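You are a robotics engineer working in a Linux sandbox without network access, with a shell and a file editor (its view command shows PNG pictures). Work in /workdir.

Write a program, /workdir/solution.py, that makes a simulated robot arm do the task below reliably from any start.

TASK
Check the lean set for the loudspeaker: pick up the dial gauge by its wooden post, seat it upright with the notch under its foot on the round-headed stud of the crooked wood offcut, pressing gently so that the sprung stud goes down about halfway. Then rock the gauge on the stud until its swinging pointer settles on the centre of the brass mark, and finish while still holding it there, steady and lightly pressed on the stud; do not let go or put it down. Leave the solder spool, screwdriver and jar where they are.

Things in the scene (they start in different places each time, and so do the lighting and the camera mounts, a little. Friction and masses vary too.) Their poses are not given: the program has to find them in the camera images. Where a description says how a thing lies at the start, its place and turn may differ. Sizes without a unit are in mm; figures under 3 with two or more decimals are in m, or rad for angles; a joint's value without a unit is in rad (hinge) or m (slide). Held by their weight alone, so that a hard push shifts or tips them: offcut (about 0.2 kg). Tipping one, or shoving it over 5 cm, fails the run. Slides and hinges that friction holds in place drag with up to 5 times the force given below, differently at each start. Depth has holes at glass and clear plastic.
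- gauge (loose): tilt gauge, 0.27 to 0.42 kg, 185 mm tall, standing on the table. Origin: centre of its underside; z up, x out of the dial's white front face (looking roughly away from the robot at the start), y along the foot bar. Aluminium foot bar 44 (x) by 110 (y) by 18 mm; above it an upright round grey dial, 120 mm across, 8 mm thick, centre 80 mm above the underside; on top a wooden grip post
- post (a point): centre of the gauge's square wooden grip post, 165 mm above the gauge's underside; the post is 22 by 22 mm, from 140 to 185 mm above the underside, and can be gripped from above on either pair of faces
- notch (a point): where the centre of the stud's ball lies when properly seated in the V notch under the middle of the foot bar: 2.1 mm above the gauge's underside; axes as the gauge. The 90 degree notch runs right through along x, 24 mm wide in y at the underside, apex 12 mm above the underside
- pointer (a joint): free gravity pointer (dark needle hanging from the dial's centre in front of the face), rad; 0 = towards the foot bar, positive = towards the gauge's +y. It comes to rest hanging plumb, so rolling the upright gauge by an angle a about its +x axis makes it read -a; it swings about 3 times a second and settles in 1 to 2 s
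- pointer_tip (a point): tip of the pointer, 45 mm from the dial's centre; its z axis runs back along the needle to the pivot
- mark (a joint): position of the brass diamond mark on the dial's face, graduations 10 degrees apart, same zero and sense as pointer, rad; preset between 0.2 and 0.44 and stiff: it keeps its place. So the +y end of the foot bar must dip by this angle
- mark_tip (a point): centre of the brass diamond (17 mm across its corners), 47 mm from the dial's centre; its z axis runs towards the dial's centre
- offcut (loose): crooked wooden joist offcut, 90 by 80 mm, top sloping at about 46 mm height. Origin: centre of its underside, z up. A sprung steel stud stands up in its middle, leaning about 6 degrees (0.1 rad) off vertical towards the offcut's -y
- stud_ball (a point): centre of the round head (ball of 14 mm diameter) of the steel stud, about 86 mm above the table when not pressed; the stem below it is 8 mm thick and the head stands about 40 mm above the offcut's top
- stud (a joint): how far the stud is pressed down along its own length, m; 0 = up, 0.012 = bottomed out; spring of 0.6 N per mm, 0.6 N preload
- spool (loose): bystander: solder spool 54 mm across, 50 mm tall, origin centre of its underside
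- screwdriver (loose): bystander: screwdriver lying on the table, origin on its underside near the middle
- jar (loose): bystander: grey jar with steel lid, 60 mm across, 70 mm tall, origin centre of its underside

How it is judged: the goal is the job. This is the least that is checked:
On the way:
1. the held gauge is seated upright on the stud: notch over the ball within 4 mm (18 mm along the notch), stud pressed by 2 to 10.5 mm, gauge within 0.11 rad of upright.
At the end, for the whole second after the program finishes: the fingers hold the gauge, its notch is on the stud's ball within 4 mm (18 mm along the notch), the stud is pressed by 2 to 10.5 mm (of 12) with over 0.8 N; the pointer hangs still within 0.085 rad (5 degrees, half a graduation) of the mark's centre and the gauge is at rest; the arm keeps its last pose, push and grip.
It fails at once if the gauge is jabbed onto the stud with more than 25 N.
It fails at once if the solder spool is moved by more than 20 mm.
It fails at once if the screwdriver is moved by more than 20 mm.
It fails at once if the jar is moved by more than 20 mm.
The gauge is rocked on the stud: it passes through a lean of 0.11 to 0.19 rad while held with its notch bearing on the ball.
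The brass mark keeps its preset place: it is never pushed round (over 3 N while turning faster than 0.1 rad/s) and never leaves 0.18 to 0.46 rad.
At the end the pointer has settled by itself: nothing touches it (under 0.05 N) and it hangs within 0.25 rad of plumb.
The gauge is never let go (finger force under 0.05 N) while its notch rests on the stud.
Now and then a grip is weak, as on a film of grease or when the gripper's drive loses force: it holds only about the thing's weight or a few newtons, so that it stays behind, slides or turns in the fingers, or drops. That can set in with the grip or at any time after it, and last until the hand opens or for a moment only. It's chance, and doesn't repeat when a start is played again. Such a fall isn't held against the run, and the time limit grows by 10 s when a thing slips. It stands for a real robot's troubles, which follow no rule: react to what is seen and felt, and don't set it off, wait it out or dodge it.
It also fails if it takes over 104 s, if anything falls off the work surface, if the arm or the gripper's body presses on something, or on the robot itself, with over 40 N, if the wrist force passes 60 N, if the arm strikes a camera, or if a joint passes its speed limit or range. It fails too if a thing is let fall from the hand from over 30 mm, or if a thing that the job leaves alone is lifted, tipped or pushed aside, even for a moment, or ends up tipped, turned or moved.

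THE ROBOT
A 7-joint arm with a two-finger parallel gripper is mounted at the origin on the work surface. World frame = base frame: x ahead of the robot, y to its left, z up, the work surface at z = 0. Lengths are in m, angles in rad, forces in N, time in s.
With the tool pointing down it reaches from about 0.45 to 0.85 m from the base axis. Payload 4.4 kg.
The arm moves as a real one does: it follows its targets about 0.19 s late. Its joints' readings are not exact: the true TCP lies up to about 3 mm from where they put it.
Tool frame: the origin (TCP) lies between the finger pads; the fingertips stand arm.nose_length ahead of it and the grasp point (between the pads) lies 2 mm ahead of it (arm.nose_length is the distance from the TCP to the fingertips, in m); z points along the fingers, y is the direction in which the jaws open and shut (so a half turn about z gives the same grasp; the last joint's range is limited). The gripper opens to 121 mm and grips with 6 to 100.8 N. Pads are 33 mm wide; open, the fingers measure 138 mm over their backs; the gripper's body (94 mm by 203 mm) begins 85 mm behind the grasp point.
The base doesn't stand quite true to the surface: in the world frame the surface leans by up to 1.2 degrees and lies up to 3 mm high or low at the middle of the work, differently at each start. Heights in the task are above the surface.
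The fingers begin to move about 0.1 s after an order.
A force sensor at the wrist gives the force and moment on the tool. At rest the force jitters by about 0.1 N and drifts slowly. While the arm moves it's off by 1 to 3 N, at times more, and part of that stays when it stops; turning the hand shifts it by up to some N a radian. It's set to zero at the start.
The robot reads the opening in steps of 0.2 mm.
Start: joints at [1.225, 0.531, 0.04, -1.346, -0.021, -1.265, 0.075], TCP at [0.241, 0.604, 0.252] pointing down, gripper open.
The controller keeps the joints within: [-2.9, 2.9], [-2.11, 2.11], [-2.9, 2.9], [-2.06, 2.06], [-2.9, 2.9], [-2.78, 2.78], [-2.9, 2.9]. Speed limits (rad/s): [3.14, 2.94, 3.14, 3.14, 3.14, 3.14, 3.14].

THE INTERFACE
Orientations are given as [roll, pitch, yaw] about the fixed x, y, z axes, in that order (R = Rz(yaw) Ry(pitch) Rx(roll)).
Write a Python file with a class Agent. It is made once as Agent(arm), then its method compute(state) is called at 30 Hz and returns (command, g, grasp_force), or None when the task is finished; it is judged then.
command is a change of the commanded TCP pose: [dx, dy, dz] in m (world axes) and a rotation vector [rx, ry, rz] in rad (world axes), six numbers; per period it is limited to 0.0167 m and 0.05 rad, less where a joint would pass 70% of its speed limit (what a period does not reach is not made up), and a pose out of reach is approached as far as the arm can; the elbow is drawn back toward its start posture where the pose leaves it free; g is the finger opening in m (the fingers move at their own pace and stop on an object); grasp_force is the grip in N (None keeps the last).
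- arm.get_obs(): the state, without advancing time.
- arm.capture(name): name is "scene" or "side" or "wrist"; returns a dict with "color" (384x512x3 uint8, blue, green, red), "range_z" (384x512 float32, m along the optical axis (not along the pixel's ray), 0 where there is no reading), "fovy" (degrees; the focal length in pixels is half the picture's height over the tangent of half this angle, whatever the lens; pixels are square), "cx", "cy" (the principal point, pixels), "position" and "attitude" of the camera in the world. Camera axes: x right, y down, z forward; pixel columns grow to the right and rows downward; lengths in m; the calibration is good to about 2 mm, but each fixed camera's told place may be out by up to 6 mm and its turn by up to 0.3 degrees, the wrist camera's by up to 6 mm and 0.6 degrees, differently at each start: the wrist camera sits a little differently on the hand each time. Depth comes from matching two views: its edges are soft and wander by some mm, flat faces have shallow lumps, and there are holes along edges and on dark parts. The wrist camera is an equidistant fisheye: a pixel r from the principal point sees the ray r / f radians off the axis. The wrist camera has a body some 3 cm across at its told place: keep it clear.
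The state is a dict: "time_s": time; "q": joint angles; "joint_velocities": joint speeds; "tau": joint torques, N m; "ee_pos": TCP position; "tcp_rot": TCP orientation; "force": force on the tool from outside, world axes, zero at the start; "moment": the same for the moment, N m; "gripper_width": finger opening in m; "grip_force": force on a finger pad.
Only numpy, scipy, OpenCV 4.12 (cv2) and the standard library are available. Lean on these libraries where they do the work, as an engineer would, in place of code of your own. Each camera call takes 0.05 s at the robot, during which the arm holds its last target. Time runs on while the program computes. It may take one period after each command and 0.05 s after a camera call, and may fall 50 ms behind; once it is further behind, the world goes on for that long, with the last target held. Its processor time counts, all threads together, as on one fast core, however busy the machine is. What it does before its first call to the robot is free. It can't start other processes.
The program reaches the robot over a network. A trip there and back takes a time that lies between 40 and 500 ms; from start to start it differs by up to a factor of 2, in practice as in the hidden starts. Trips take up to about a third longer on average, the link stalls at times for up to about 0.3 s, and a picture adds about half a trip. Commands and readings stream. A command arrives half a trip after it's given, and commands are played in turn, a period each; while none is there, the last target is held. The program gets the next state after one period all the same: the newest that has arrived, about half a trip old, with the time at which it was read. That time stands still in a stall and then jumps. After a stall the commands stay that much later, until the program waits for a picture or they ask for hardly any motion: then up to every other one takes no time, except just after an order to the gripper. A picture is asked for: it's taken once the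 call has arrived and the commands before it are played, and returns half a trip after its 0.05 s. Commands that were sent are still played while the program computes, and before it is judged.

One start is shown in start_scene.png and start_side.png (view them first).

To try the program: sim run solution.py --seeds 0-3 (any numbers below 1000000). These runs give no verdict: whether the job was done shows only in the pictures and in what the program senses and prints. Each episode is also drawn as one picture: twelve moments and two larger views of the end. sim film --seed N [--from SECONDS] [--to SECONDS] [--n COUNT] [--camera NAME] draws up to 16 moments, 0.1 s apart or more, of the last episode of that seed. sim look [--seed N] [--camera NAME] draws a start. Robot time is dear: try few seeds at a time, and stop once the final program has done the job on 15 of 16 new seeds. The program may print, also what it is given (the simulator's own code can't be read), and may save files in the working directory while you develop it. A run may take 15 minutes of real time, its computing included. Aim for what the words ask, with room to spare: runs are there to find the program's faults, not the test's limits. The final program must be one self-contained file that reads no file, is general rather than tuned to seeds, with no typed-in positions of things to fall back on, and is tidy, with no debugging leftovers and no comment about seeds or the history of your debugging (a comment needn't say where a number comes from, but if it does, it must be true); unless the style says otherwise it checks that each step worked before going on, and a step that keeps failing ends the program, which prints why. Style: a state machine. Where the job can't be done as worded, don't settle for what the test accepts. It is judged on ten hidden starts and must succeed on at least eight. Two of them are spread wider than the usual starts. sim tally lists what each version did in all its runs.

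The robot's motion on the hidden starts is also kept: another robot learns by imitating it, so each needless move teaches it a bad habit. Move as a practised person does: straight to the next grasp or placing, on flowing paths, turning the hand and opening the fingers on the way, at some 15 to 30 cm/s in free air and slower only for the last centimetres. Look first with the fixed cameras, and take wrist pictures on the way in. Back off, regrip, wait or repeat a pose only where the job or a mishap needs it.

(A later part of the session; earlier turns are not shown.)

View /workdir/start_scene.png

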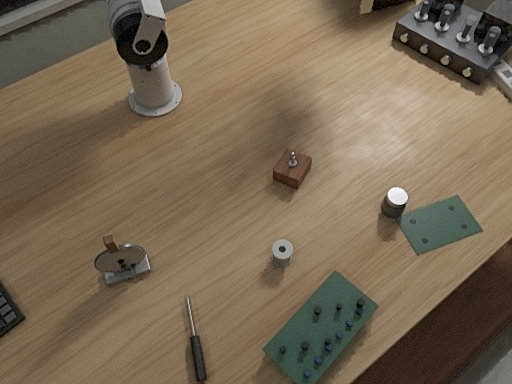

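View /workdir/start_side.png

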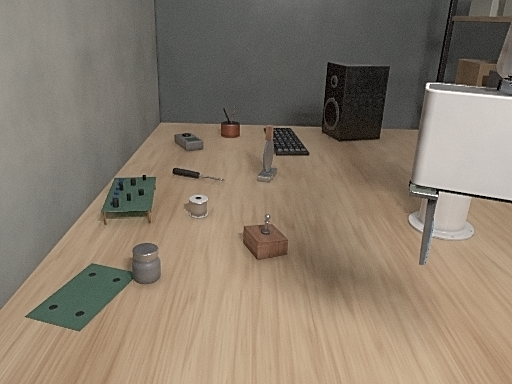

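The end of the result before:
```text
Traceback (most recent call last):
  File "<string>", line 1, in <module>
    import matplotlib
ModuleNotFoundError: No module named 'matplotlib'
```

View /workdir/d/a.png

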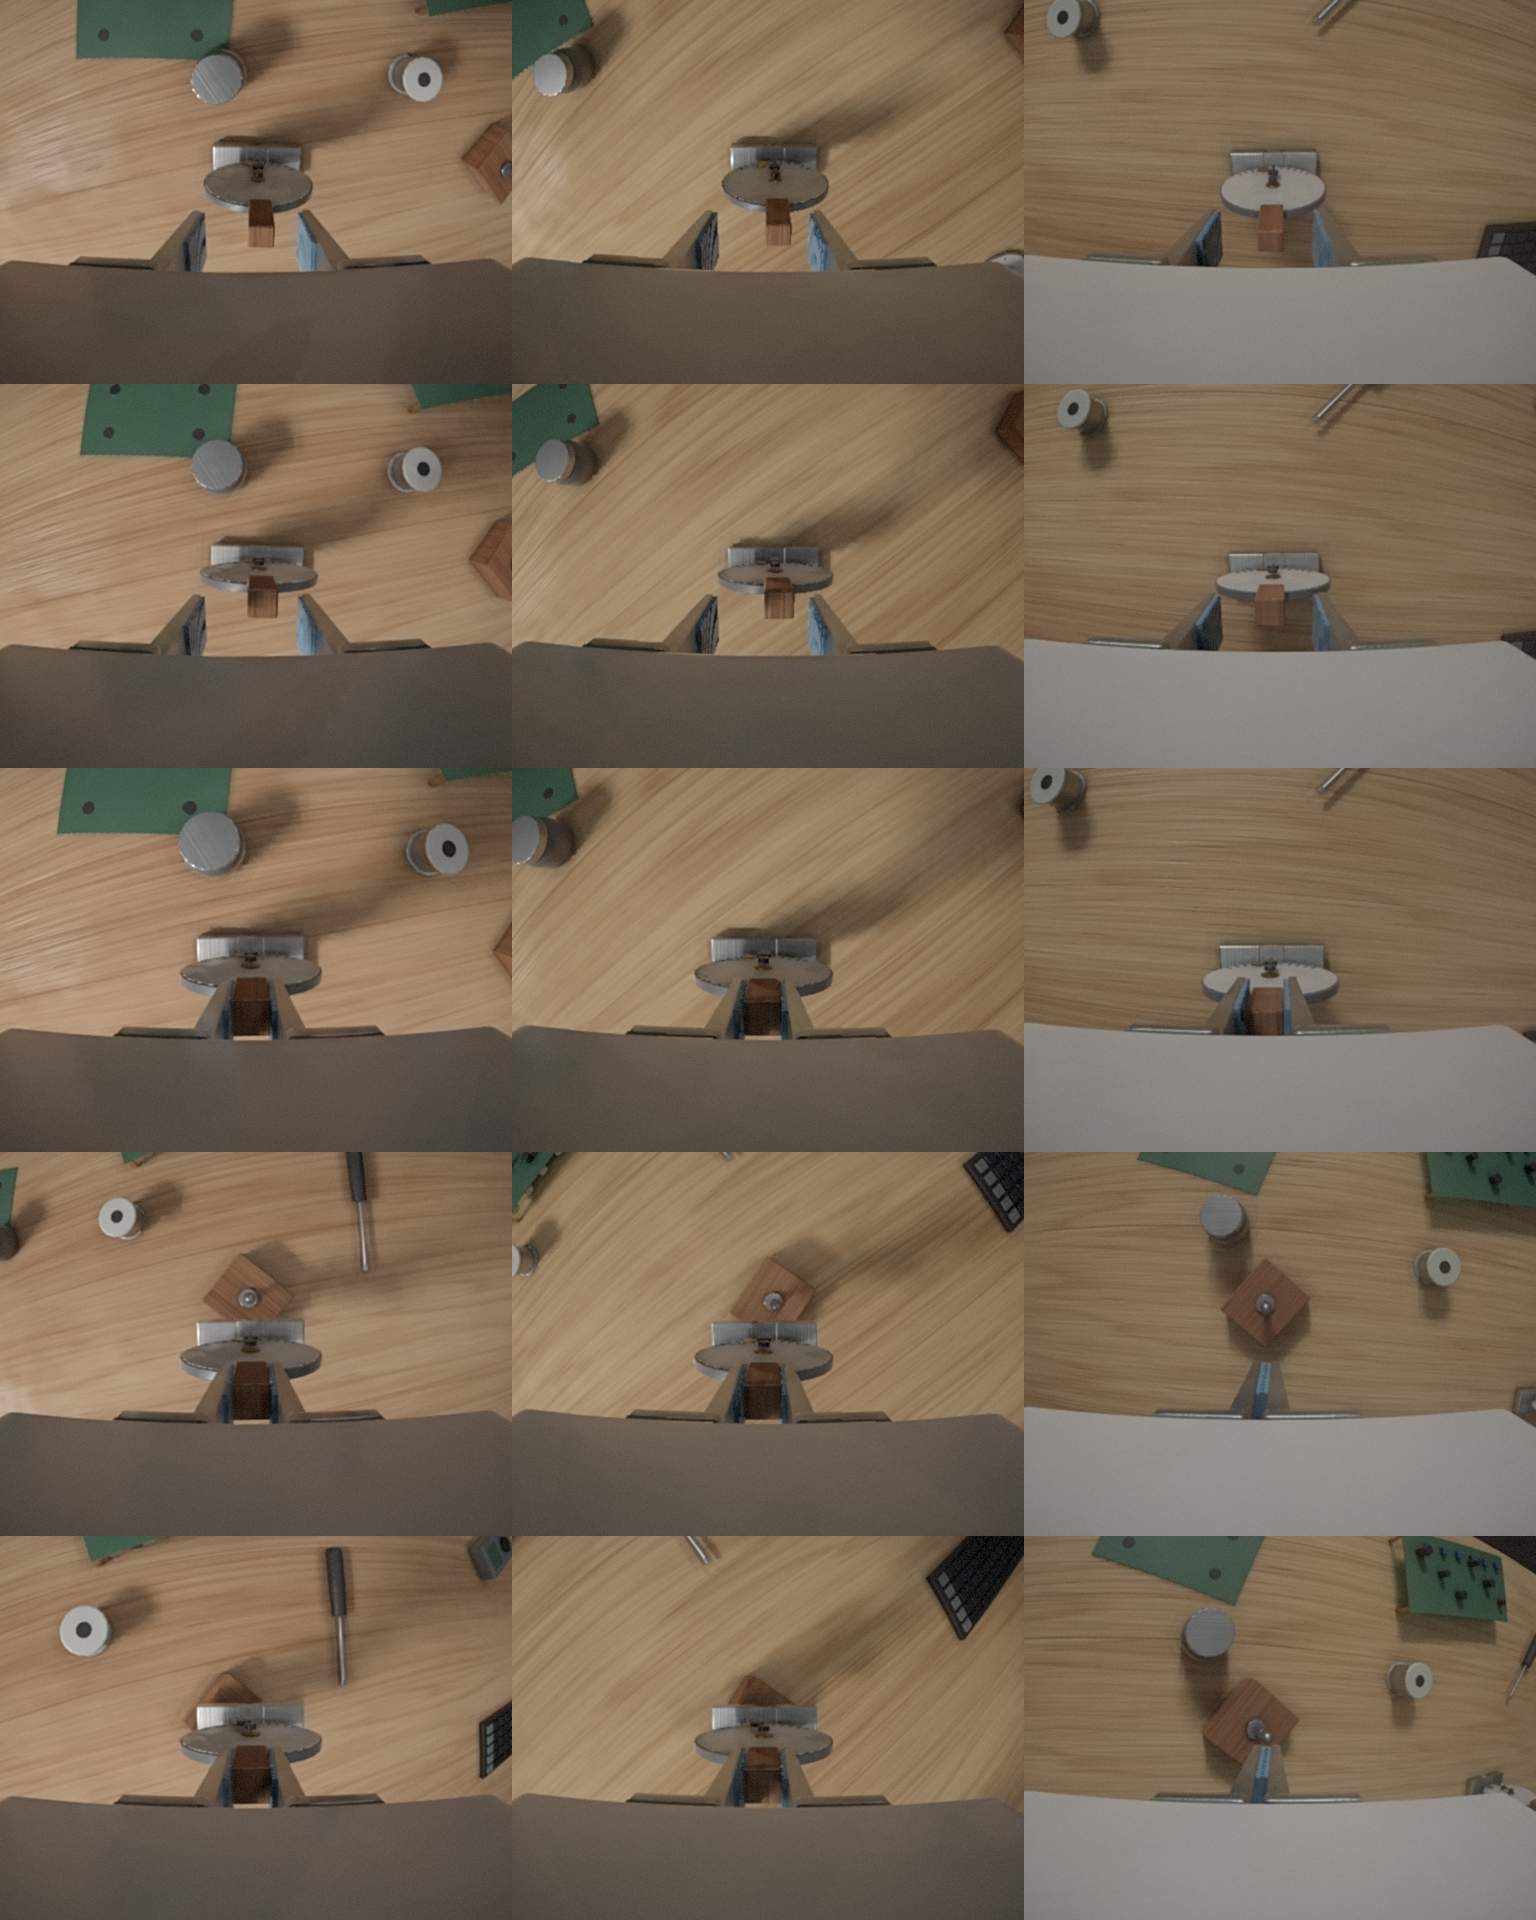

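```bash
cd /workdir; cat > v5.py <<'E'
import pickle, numpy as np, cv2
rows=[]
for k,y in [('a',185),('b',185),('e',185),('h',190)]:
    r=[]
    for i,x in enumerate((255,258,248)):
        c=pickle.load(open(f'd/e{i}.pkl','rb'))[1][k]['color']
        r.append(cv2.resize(c[y-50:y+30,x-55:x+55],None,fx=6,fy=6,interpolation=cv2.INTER_CUBIC))
    rows.append(np.hstack(r))
cv2.imwrite('d/a.png',np.clip(np.vstack(rows)*1.4,0,255).astype('u1'))
np.set_printoptions(precision=2,suppress=True,linewidth=200)
from scipy.spatial.transform import Rotation as R
for i in (0,2):
    log,p=pickle.load(open(f'd/e{i}.pkl','rb'))
    print({k:round(v['st']['time_s'],2) for k,v in p.items() if k!='est'})
    for st,pc,rv,g in log[::6] if i==0 else log[170:300:3]:
        print('%.2f'%st['time_s'],pc*1000,(st['ee_pos']-pc)*1000,(R.from_euler('xyz',st['tcp_rot'])*R.from_rotvec(rv).inv()).as_rotvec()*1000,st['force'],st['moment'],'%.4f %.1f'%(st['gripper_width'],st['grip_force']))
E
python3 v5.py
```

View /workdir/d/a.png

```text
{'scene': 0.42, 'side': 1.07, 'a0': 4.78, 'a': 5.72, 'b0': 7.39, 'b': 8.36, 'c': 10.15, 'd': 11.98, 'e0': 15.43, 'e': 16.66, 'f': 18.42, 'g': 22.5, 'h': 26.38, 'hs': 26.92}
0.00 [240.92 603.28 251.77] [-0.16  0.12  0.  ] [ 0.05 -0.09  0.51] [0. 0. 0.] [-0. -0. -0.] 0.1212 0.0
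1.33 [248.33 597.71 251.74] [-7.57  5.69  0.03] [ 2.21 -4.09 23.81] [-0.06  0.11  0.03] [-0.01  0.    0.  ] 0.1212 0.0
1.52 [265.65 584.7  251.67] [-24.89  18.7    0.1 ] [  7.26 -13.43  78.26] [-0.2  -0.07  0.09] [ 0.01 -0.01  0.  ] 0.1212 0.0
1.69 [291.31 565.42 251.57] [-50.43  37.94   0.2 ] [ 14.76 -27.25 158.67] [-0.19  0.03 -0.21] [0.01 0.01 0.01] 0.1132 0.0
1.88 [323.75 541.04 251.44] [-77.22  58.67   0.57] [ 23.88 -41.53 242.05] [-0.06  0.3  -0.2 ] [ 0.04  0.03 -0.  ] 0.0829 0.0
2.08 [361.4  512.75 251.28] [-98.47  74.67   1.06] [ 29.99 -54.01 310.11] [-0.35  0.02  0.07] [0.03 0.03 0.  ] 0.0608 0.0
2.31 [402.71 481.71 251.12] [-111.82   84.58    1.38] [ 33.79 -61.7  352.6 ] [0.2  1.15 0.98] [ 0.04 -0.06  0.  ] 0.0599 0.0
2.53 [446.1  449.11 250.94] [-121.68   91.83    1.45] [ 35.97 -68.22 385.26] [-0.75 -0.66  0.14] [ 0.   -0.13 -0.01] 0.0599 0.0
2.71 [490.01 416.11 250.77] [-139.66  105.61    1.38] [ 41.8  -75.89 438.85] [ 0.77  0.69 -1.11] [ 0.04 -0.12 -0.02] 0.0599 0.0
2.91 [532.88 383.9  250.59] [-142.89  108.28    1.44] [ 42.29 -78.39 449.95] [ 2.46 -1.53 -0.7 ] [ 0.   -0.21 -0.  ] 0.0599 0.0
3.08 [573.14 353.65 250.43] [-145.86  110.61    1.48] [ 42.96 -80.26 459.48] [3.3  0.28 0.45] [-0.01 -0.27 -0.02] 0.0599 0.0
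3.28 [609.23 326.53 250.29] [-138.23  104.92    1.45] [ 40.48 -76.4  435.7 ] [ 3.83 -2.53 -0.82] [-0.06 -0.37 -0.02] 0.0599 0.0
3.52 [639.58 303.72 250.17] [-119.65   90.85    1.4 ] [ 34.8  -66.42 376.99] [ 4.04 -1.71 -1.75] [-0.08 -0.39 -0.02] 0.0599 0.0
3.67 [662.64 286.4  250.07] [-111.24   83.86    1.46] [ 30.94 -62.83 350.87] [ 3.3  -3.38 -1.32] [-0.14 -0.44 -0.  ] 0.0599 0.0
3.88 [676.83 275.74 250.02] [-84.03  63.13   1.21] [ 22.69 -47.99 265.22] [ 4.77 -3.88 -1.19] [-0.2  -0.51 -0.01] 0.0599 0.0
4.06 [680.75 272.79 250.  ] [-58.9   44.26   0.94] [ 16.46 -33.62 185.2 ] [ 4.3  -4.62  0.14] [-0.2  -0.53 -0.  ] 0.0599 0.0
5.01 [680.75 272.79 250.  ] [-0.19  0.88  1.16] [-0.16 -1.75  0.93] [ 3.89 -5.02 -1.41] [-0.28 -0.54 -0.03] 0.0599 0.0
5.84 [678.84 273.18 248.79] [ 2.09 -0.2   1.97] [ 1.96 10.8  -0.11] [ 4.17 -5.17 -1.22] [-0.3  -0.55 -0.02] 0.0599 0.0
6.03 [670.58 274.85 243.52] [10.34 -1.81  7.17] [12.4  62.33 -0.06] [ 3.98 -4.91 -1.21] [-0.29 -0.55 -0.03] 0.0599 0.0
6.23 [659.19 277.16 236.25] [21.75 -4.08 14.34] [ 26.73 133.16  -0.1 ] [ 3.77 -5.04 -0.91] [-0.28 -0.56 -0.02] 0.0599 0.0
6.43 [648.42 279.35 229.39] [31.47 -6.56 19.45] [ 39.08 191.03  -1.13] [ 4.1  -5.34 -1.19] [-0.31 -0.59 -0.02] 0.0599 0.0
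6.62 [642.04 280.64 225.32] [31.9  -6.2  19.41] [ 40.02 193.46  -1.19] [ 3.9  -5.09 -0.77] [-0.29 -0.51 -0.03] 0.0599 0.0
7.47 [641.55 280.74 225.  ] [0.55 0.31 0.88] [ 0.4   0.43 -0.07] [ 4.25 -4.91 -0.26] [-0.2  -0.17 -0.06] 0.0599 0.0
7.66 [641.55 280.74 224.71] [ 0.51 -0.03  0.54] [-0.43 -0.52 -0.64] [ 4.32 -4.78 -0.09] [-0.21 -0.16 -0.06] 0.0599 0.0
8.56 [641.55 280.74 213.08] [ 0.21  0.25 12.64] [-0.45 -1.36 -0.1 ] [ 4.39 -4.89  0.22] [-0.18 -0.15 -0.05] 0.0599 0.0
8.74 [641.55 280.74 192.38] [ 0.21  0.27 33.32] [-0.41 -1.34 -0.08] [ 4.08 -5.16  0.16] [-0.2  -0.16 -0.07] 0.0599 0.0
8.97 [641.55 280.74 173.5 ] [ 0.33  0.33 51.35] [-0.15 -1.98 -0.07] [ 3.87 -5.46  0.74] [-0.19 -0.15 -0.05] 0.0599 0.0
9.13 [641.55 280.74 167.  ] [ 0.41  0.4  51.43] [ 0.47 -2.99 -0.02] [ 4.3  -5.22  0.94] [-0.2  -0.14 -0.06] 0.0599 0.0
9.34 [641.55 280.74 167.  ] [ 0.27  0.33 33.2 ] [-0.17 -1.66 -0.06] [ 4.63 -4.79  0.05] [-0.21 -0.16 -0.06] 0.0599 0.0
10.26 [641.55 280.74 167.  ] [0.19 0.26 0.39] [-0.58 -0.94 -0.07] [ 3.92 -4.94  0.08] [-0.19 -0.16 -0.06] 0.0599 0.0
10.47 [641.55 280.74 167.  ] [0.2  0.31 0.64] [-0.43 -1.27 -0.02] [ 4.39 -4.82  0.38] [-0.2  -0.16 -0.07] 0.0599 0.0
10.65 [641.55 280.74 167.  ] [0.19 0.33 0.7 ] [-0.41 -1.33 -0.01] [ 4.26 -4.91  0.28] [-0.2  -0.17 -0.06] 0.0595 0.0
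10.86 [641.55 280.74 167.  ] [ 0.35 -0.08  0.78] [-1.07 -1.65 -0.02] [ 4.25 -6.47 -0.31] [-0.42 -0.17 -0.06] 0.0300 0.3
11.00 [641.55 280.74 167.  ] [0.43 0.23 0.87] [-0.2  -1.91 -0.26] [ 4.4  -5.83  0.48] [-0.34 -0.21 -0.07] 0.0217 59.8
11.26 [641.55 280.74 167.  ] [0.4  0.19 0.86] [-0.36 -1.77 -0.2 ] [ 4.36 -6.03  1.3 ] [-0.26 -0.32 -0.1 ] 0.0217 59.8
12.12 [641.55 280.74 172.49] [ 0.33  0.2  -4.65] [-0.43 -1.63 -0.13] [ 5.1  -6.2   2.88] [-0.36 -0.46 -0.11] 0.0217 59.9
12.31 [641.55 280.74 196.3 ] [  0.32   0.2  -28.45] [-0.47 -1.62 -0.1 ] [ 4.76 -6.43  3.61] [-0.39 -0.49 -0.1 ] 0.0217 59.9
12.47 [641.55 280.74 229.14] [  0.32   0.2  -61.3 ] [-0.46 -1.61 -0.1 ] [ 4.94 -6.36  3.95] [-0.42 -0.48 -0.12] 0.0217 59.9
12.67 [641.55 280.74 260.18] [ -1.87   0.65 -90.23] [-0.91  3.49  0.69] [ 2.91 -5.38 -5.1 ] [-0.2  -0.05 -0.05] 0.0217 59.8
12.90 [641.55 280.74 278.56] [ -0.3    0.57 -83.58] [-0.47  0.09  0.34] [ 4.02 -4.84 -4.57] [-0.18 -0.15 -0.05] 0.0217 59.8
13.09 [639.91 275.03 280.  ] [  2.05   6.35 -54.67] [ 0.36 -2.06  0.12] [ 4.59 -4.59 -3.22] [-0.18 -0.13 -0.06] 0.0217 59.8
13.31 [632.12 247.83 280.  ] [  9.81  33.51 -24.27] [ 0.44 -2.29  0.1 ] [ 4.46 -5.07 -3.65] [-0.18 -0.14 -0.06] 0.0217 59.8
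13.47 [619.46 203.62 280.  ] [22.62 77.66 -6.77] [ 0.43 -2.7   0.05] [ 3.6  -4.78 -2.34] [-0.18 -0.15 -0.06] 0.0217 59.8
13.71 [603.64 148.39 280.  ] [ 36.52 128.06  -0.38] [-0.44 -0.74  1.63] [ 3.94 -4.13 -3.46] [-0.05 -0.15 -0.06] 0.0217 59.8
13.87 [586.39  88.16 280.  ] [ 48.54 171.75  -0.11] [-0.34  0.12  2.81] [ 3.66 -3.9  -3.51] [-0.03 -0.17 -0.05] 0.0217 59.8
14.10 [569.43  28.93 280.  ] [ 53.13 184.91   0.89] [-0.93 -0.8   1.72] [ 3.83 -3.54 -2.  ] [-0.08 -0.16 -0.06] 0.0217 59.8
14.28 [554.48 -23.29 280.  ] [ 54.71 189.2    1.28] [-1.1  -1.14  1.47] [ 4.65 -4.6  -3.62] [-0.12 -0.16 -0.06] 0.0217 59.8
14.50 [543.25 -62.5  280.  ] [ 47.92 164.57   1.59] [-1.27 -1.45  0.86] [ 4.67 -3.91 -2.89] [-0.17 -0.13 -0.06] 0.0217 59.8
14.71 [537.47 -82.68 280.  ] [ 35.97 122.89   1.68] [-1.39 -1.56  0.05] [ 4.05 -5.32 -3.44] [-0.22 -0.13 -0.05] 0.0217 59.8
15.49 [537.05 -84.15 280.  ] [0.52 1.53 0.74] [-0.25 -1.24 -0.11] [ 3.97 -5.12 -3.71] [-0.2  -0.14 -0.06] 0.0217 59.8
15.75 [537.05 -84.15 280.  ] [0.37 1.12 0.61] [-0.14 -1.17  1.25] [ 4.42 -5.07 -3.85] [-0.19 -0.16 -0.06] 0.0217 59.8
15.96 [537.44 -84.23 280.  ] [-0.11  0.79  0.7 ] [-0.14 -1.37  0.61] [ 4.2  -4.76 -3.72] [-0.16 -0.14 -0.05] 0.0217 59.8
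16.87 [551.87 -87.15 280.  ] [-14.63   3.3    0.71] [-0.34 -1.32 -0.07] [ 4.16 -4.75 -3.8 ] [-0.18 -0.14 -0.05] 0.0217 59.8
17.02 [572.83 -91.4  280.  ] [-35.59   7.56   0.71] [-0.35 -1.32 -0.03] [ 4.25 -4.7  -3.69] [-0.18 -0.14 -0.06] 0.0217 59.8
17.27 [581.15 -93.09 280.  ] [-41.89   8.81   1.09] [-0.38 -2.64 -0.05] [ 3.57 -4.81 -3.65] [-0.17 -0.03 -0.07] 0.0217 59.8
17.46 [581.15 -93.09 280.  ] [-28.83   6.3    1.29] [-0.51 -2.74 -0.34] [ 3.75 -4.64 -4.1 ] [-0.18 -0.09 -0.06] 0.0217 59.8
17.67 [581.15 -93.09 280.  ] [-9.95  2.36 -0.08] [-0.42 -0.93 -0.3 ] [ 4.21 -4.73 -3.84] [-0.19 -0.25 -0.07] 0.0217 59.8
18.54 [581.15 -93.09 279.7 ] [0.26 0.3  1.03] [-0.38 -1.33  0.01] [ 4.22 -5.   -3.51] [-0.18 -0.14 -0.06] 0.0217 59.8
18.76 [581.15 -93.09 278.2 ] [0.27 0.29 2.52] [-0.39 -1.33 -0.03] [ 4.09 -4.88 -3.57] [-0.19 -0.13 -0.05] 0.0217 59.8
18.91 [581.15 -93.09 275.67] [0.28 0.29 5.05] [-0.39 -1.33 -0.03] [ 4.29 -5.02 -3.57] [-0.19 -0.14 -0.06] 0.0217 59.8
19.14 [581.15 -93.09 272.32] [0.25 0.31 8.17] [-0.34 -0.87  0.02] [ 3.99 -5.21 -3.55] [-0.18 -0.15 -0.05] 0.0217 59.8
19.35 [581.15 -93.09 268.38] [ 0.14  0.31 10.62] [-0.34 -1.19 -0.03] [ 4.07 -5.06 -3.89] [-0.18 -0.15 -0.06] 0.0217 59.8
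19.56 [581.15 -93.09 264.08] [ 0.17  0.29 12.73] [-0.43 -2.12 -0.04] [ 4.44 -5.07 -3.48] [-0.18 -0.15 -0.06] 0.0217 59.8
19.75 [581.15 -93.09 259.65] [ 0.2   0.29 14.24] [-0.4  -1.7  -0.04] [ 3.87 -5.13 -3.48] [-0.17 -0.16 -0.07] 0.0217 59.8
19.93 [581.15 -93.09 255.32] [ 0.19  0.3  15.01] [-0.37 -1.38 -0.03] [ 4.05 -4.85 -3.77] [-0.18 -0.15 -0.06] 0.0217 59.8
20.10 [581.15 -93.09 251.3 ] [ 0.19  0.3  15.54] [-0.37 -1.32 -0.02] [ 4.23 -5.3  -3.53] [-0.18 -0.15 -0.06] 0.0217 59.8
20.35 [581.15 -93.09 247.84] [ 0.2   0.3  13.54] [-0.37 -1.31 -0.03] [ 4.04 -4.98 -3.62] [-0.2  -0.15 -0.06] 0.0217 59.8
20.53 [581.15 -93.09 245.15] [ 0.2   0.3  12.24] [-0.36 -1.31 -0.03] [ 4.37 -4.97 -3.51] [-0.18 -0.15 -0.06] 0.0217 59.8
20.75 [581.15 -93.09 243.47] [0.2  0.29 9.49] [-0.37 -1.31 -0.04] [ 3.95 -5.   -3.76] [-0.19 -0.14 -0.06] 0.0217 59.8
20.94 [581.15 -93.09 243.  ] [0.2  0.31 6.52] [-0.36 -1.31 -0.03] [ 3.86 -5.43 -3.68] [-0.17 -0.15 -0.05] 0.0217 59.8
21.14 [581.15 -93.09 243.  ] [0.33 0.53 3.73] [-0.08 -1.61  0.12] [ 4.12 -3.92 -2.16] [ 0.13 -0.18 -0.06] 0.0217 59.8
21.32 [581.15 -93.09 243.  ] [0.43 0.71 2.02] [ 0.2  -1.86  0.16] [ 4.25 -3.5  -2.5 ] [ 0.22 -0.22 -0.06] 0.0217 59.8
21.54 [581.15 -93.09 243.  ] [0.32 0.43 0.99] [-0.2  -1.66  0.02] [ 4.29 -3.8  -1.28] [ 0.25 -0.24 -0.07] 0.0217 59.9
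21.75 [581.16 -93.05 243.  ] [0.28 0.31 0.77] [-0.04 -1.56 -0.  ] [ 4.41 -3.27 -1.5 ] [ 0.26 -0.26 -0.05] 0.0217 59.9
22.73 [581.54 -91.14 242.99] [-0.18 -1.66  0.6 ] [11.44 -3.59 -0.02] [ 4.6  -3.93 -1.42] [ 0.24 -0.34 -0.06] 0.0217 59.9
22.93 [582.41 -86.86 242.88] [-1.06 -5.94  0.81] [37.4  -8.99 -0.01] [ 4.67 -3.56 -1.37] [ 0.23 -0.34 -0.05] 0.0217 59.9
23.14 [583.64 -80.82 242.52] [ -2.36 -12.44   1.22] [ 71.65 -16.05  -1.46] [ 4.33 -3.96 -1.43] [ 0.2  -0.24 -0.07] 0.0217 59.9
23.32 [585.09 -73.67 241.81] [ -3.29 -17.43   2.38] [102.98 -23.17  -0.42] [ 3.63 -5.07 -1.56] [-0.21 -0.02 -0.05] 0.0217 59.8
23.53 [586.63 -66.05 240.68] [ -3.76 -20.49   3.18] [122.24 -27.24  -0.17] [ 3.81 -5.31 -2.04] [-0.41 -0.   -0.06] 0.0217 59.8
23.73 [588.14 -58.59 239.2 ] [ -4.29 -21.82   3.89] [133.74 -28.53   0.39] [ 4.06 -6.41 -1.23] [-0.49 -0.2  -0.04] 0.0217 59.8
23.94 [589.5  -51.91 237.56] [ -4.64 -21.49   4.58] [133.79 -27.47   0.3 ] [ 5.28 -6.5  -1.06] [-0.45 -0.24 -0.02] 0.0217 59.8
24.06 [590.58 -46.59 236.03] [ -4.88 -22.61   5.56] [143.08 -29.08   0.44] [ 3.71 -6.02 -1.92] [-0.36 -0.15 -0.03] 0.0217 59.8
24.34 [591.26 -43.19 234.95] [ -3.35 -15.82   4.86] [101.76 -20.86   0.36] [ 3.58 -6.75 -0.63] [-0.23 -0.08 -0.03] 0.0217 59.8
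24.52 [591.46 -42.22 234.62] [ -2.41 -11.5    3.84] [ 81.27 -16.49   2.14] [ 3.65 -6.02 -1.07] [-0.14 -0.1  -0.04] 0.0217 59.8
24.73 [591.46 -42.22 234.62] [-1.69 -8.98  3.8 ] [ 60.32 -14.06  -0.78] [ 2.67 -4.26 -1.19] [ 0.6  -0.12 -0.06] 0.0217 59.8
24.93 [591.46 -42.22 234.62] [-0.64 -4.08  2.01] [29.64 -7.1   0.7 ] [ 3.84 -4.51 -1.44] [ 0.48 -0.2  -0.03] 0.0217 59.8
25.13 [591.46 -42.22 234.62] [ 0.01 -0.67  0.92] [ 7.76 -2.61  1.07] [ 4.1  -4.9  -1.37] [ 0.44 -0.24 -0.01] 0.0217 59.8
25.31 [591.46 -42.22 234.62] [0.19 0.22 0.73] [ 1.35 -1.59  0.65] [ 4.13 -4.84 -0.93] [ 0.55 -0.24 -0.02] 0.0217 59.8
25.54 [591.46 -42.22 234.62] [0.26 0.24 0.84] [ 0.   -1.69  0.17] [ 4.05 -4.21 -1.19] [ 0.75 -0.25 -0.03] 0.0217 59.8
{'scene': 0.51, 'side': 1.32, 'a0': 5.11, 'a': 6.15, 'b0': 7.97, 'b': 9.01, 'c': 10.88, 'd': 12.95, 'e0': 16.54, 'e': 17.8, 'f': 19.61, 'g': 23.7, 'h': 27.75, 'hs': 28.43}
10.10 [ 510.67 -252.05  167.  ] [ 0.11 -0.02 27.5 ] [-0.04 -0.59 -0.12] [-2.71 -0.18 -0.06] [-0.03  0.01 -0.02] 0.0599 0.0
10.96 [ 510.67 -252.05  167.  ] [ 0.13 -0.05  0.41] [-0.1  -0.65 -0.09] [-3.28  0.06  0.17] [-0.02 -0.01 -0.02] 0.0599 0.0
11.08 [ 510.67 -252.05  167.  ] [ 0.12 -0.02  0.45] [-0.12 -0.71 -0.04] [-3.69 -0.1   0.44] [-0.02  0.01 -0.01] 0.0599 0.0
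11.14 [ 510.67 -252.05  167.  ] [ 0.13 -0.    0.46] [-0.12 -0.72 -0.04] [-3.3  -0.16  0.06] [-0.04  0.   -0.01] 0.0599 0.0
11.23 [ 510.67 -252.05  167.  ] [0.13 0.01 0.46] [-0.11 -0.73 -0.01] [-3.51 -0.42  0.11] [-0.02  0.01 -0.01] 0.0599 0.0
11.37 [ 510.67 -252.05  167.  ] [0.12 0.01 0.46] [-0.1  -0.74 -0.02] [-3.39 -0.23 -0.  ] [-0.04  0.   -0.01] 0.0599 0.0
11.45 [ 510.67 -252.05  167.  ] [0.12 0.01 0.46] [-0.1  -0.72 -0.  ] [-3.32 -0.25  0.02] [-0.02 -0.   -0.03] 0.0599 0.0
11.55 [ 510.67 -252.05  167.  ] [ 0.07 -0.    0.45] [-0.11 -0.6  -0.08] [-3.26 -0.17  0.12] [-0.04 -0.01 -0.01] 0.0533 0.0
11.66 [ 510.67 -252.05  167.  ] [0.13 0.02 0.45] [-0.12 -0.73 -0.01] [-3.31 -0.36  0.22] [-0.01 -0.01 -0.02] 0.0368 0.0
11.77 [ 510.67 -252.05  167.  ] [ 0.12 -0.07  0.47] [-0.26 -0.78 -0.03] [-3.95  0.62 -3.1 ] [ 0.29  0.04 -0.01] 0.0217 59.9
11.88 [ 510.67 -252.05  167.  ] [ 0.07 -0.03  0.39] [-0.04 -0.7  -0.16] [-3.36 -0.7  -0.93] [-0.05 -0.05 -0.03] 0.0217 59.9
11.97 [ 510.67 -252.05  167.  ] [0.03 0.01 0.37] [ 0.02 -0.58 -0.1 ] [-4.01 -0.64 -0.23] [-0.1   0.05 -0.02] 0.0219 14.2
12.07 [ 510.67 -252.05  167.  ] [0.02 0.01 0.42] [-0.   -0.54 -0.06] [-3.56 -0.77 -0.65] [-0.05  0.03 -0.03] 0.0220 6.8
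13.02 [ 510.67 -252.05  170.16] [ 0.11  0.02 -2.69] [-0.04 -0.73 -0.05] [-3.89 -0.23 -0.02] [ 0.02  0.09 -0.01] 0.0220 6.7
13.12 [ 510.67 -252.05  178.75] [  0.12   0.02 -11.27] [-0.07 -0.73 -0.04] [-3.76 -0.08  0.14] [ 0.02  0.11 -0.02] 0.0220 6.7
13.22 [ 510.67 -252.05  191.41] [  0.12   0.02 -23.93] [-0.08 -0.73 -0.03] [-3.73 -0.34  0.38] [ 0.02  0.1  -0.03] 0.0220 6.7
13.30 [ 510.67 -252.05  206.78] [  0.12   0.02 -39.3 ] [-0.09 -0.73 -0.03] [-4.16  0.07  0.38] [ 0.03  0.11 -0.04] 0.0220 6.7
13.40 [ 510.67 -252.05  223.5 ] [  0.12   0.02 -56.02] [-0.09 -0.74 -0.03] [-4.01 -0.1   0.35] [ 0.03  0.11 -0.03] 0.0220 6.7
13.48 [ 510.67 -252.05  240.22] [  0.12   0.02 -72.75] [-0.1  -0.74 -0.02] [-3.98 -0.28  0.15] [ 0.03  0.1  -0.02] 0.0220 6.7
13.60 [ 510.67 -252.05  255.59] [  0.2    0.03 -87.97] [-0.16 -1.   -0.07] [-3.8   0.01 -0.69] [ 0.08  0.04 -0.02] 0.0220 6.7
13.72 [ 510.67 -252.05  268.25] [ -0.42   0.04 -97.92] [-0.07  0.31 -0.03] [-4.17 -1.27 -1.96] [-0.2  -0.01 -0.01] 0.0220 6.7
13.81 [ 510.67 -252.05  276.84] [ -0.48   0.05 -99.88] [ 0.27  0.75 -0.19] [-3.1  -1.39 -1.81] [-0.15 -0.01  0.  ] 0.0220 6.7
13.91 [ 510.67 -252.05  280.  ] [ -0.09   0.09 -91.7 ] [ 0.31 -0.04 -0.13] [-3.12 -0.74 -1.28] [-0.05  0.01 -0.01] 0.0220 6.7
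14.01 [ 511.4  -247.61  280.  ] [ -0.45  -4.33 -77.38] [ 0.16 -0.97  0.02] [-3.17 -0.92 -0.49] [-0.01 -0.   -0.02] 0.0151 0.0
14.03 [ 513.46 -234.99  280.  ] [ -2.45 -16.98 -74.8 ] [ 0.08 -1.14  0.05] [-3.68 -0.78 -0.78] [-0.02  0.   -0.01] 0.0107 0.0
14.12 [ 516.7  -215.19  280.  ] [ -5.45 -36.9  -58.69] [-0.31 -1.95  0.11] [-3.14 -0.2  -0.12] [-0.02  0.   -0.01] 0.0013 0.0
14.30 [ 520.94 -189.25  280.  ] [ -9.54 -62.93 -30.8 ] [-0.71 -2.86  0.13] [-3.33 -0.33  0.46] [-0.03  0.01 -0.02] 0.0005 0.0
14.42 [ 526.01 -158.19  280.  ] [-14.61 -94.03 -15.33] [-0.96 -3.3   0.13] [-3.98 -0.27  0.09] [-0.01  0.01 -0.03] 0.0005 0.0
14.52 [ 531.76 -123.03  280.  ] [ -20.46 -129.19   -6.29] [-0.93 -3.04  0.08] [-4.01  0.24  0.81] [-0.02  0.01 -0.01] 0.0005 0.0
14.62 [538.01 -84.81 280.  ] [ -26.91 -166.9    -2.04] [-0.72 -2.07 -0.75] [-3.33 -0.01  0.45] [-0.03 -0.01 -0.01] 0.0005 0.0
14.70 [544.59 -44.53 280.  ] [ -33.31 -204.77   -0.73] [-0.79 -1.24 -3.05] [-3.22 -1.51  0.16] [-0.15  0.03 -0.02] 0.0005 0.0
14.81 [551.34  -3.23 280.  ] [ -38.56 -235.54   -0.07] [-0.47 -0.04 -4.3 ] [-3.56 -1.84 -0.44] [-0.16  0.01 -0.02] 0.0005 0.0
14.90 [558.09  38.07 280.  ] [ -42.98 -260.83    0.07] [ 0.3   1.1  -3.73] [-3.47 -2.16  0.18] [-0.12  0.03 -0.02] 0.0005 0.0
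14.98 [564.68  78.35 280.  ] [ -46.21 -282.32    0.3 ] [ 0.31  0.88 -3.19] [-3.67 -1.72  1.01] [-0.12  0.01 -0.01] 0.0005 0.0
15.08 [570.92 116.57 280.  ] [ -47.64 -293.09    0.53] [ 0.25  0.65 -2.81] [-3.36 -1.63  0.75] [-0.1   0.02 -0.01] 0.0005 0.0
15.14 [576.67 151.73 280.  ] [ -50.21 -310.      0.64] [ 0.24  0.5  -2.58] [-3.76 -1.72  0.43] [-0.1   0.03 -0.01] 0.0005 0.0
15.27 [581.75 182.79 280.  ] [ -47.77 -297.5     0.84] [ 0.22  0.2  -1.94] [-4.16  0.62  0.27] [-0.07  0.01 -0.02] 0.0005 0.0
15.38 [585.99 208.73 280.  ] [ -44.35 -278.7     0.99] [ 0.18 -0.23 -1.2 ] [-2.05 -2.08  1.07] [-0.06 -0.04 -0.02] 0.0005 0.0
15.46 [589.22 228.53 280.  ] [ -42.78 -268.4     0.86] [ 0.2  -0.82 -0.68] [-4.23 -0.35 -0.19] [-0.04 -0.01 -0.02] 0.0005 0.0
15.55 [591.29 241.15 280.  ] [ -38.69 -243.61    1.21] [ 0.24 -1.67 -0.02] [-4.47 -0.07  0.36] [-0.03  0.   -0.02] 0.0005 0.0
15.65 [592.01 245.59 280.  ] [ -32.74 -207.25    1.35] [ 0.32 -1.86  0.69] [-4.56  0.13 -0.43] [-0.01 -0.01 -0.01] 0.0005 0.0
16.61 [592.01 245.59 280.  ] [-0.03 -1.33  0.82] [-0.17 -1.06 -0.75] [-3.59 -0.28  0.09] [-0.02  0.   -0.02] 0.0005 0.0
16.71 [592.01 245.59 280.  ] [ 0.18 -1.09  0.9 ] [-0.1  -1.23 -1.23] [-3.58 -0.2  -0.16] [-0.02  0.01 -0.02] 0.0005 0.0
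16.83 [592.01 245.59 280.  ] [ 0.24 -0.79  0.75] [-0.12 -1.07 -1.12] [-3.61 -0.31 -0.35] [-0.02  0.01 -0.03] 0.0005 0.0
```

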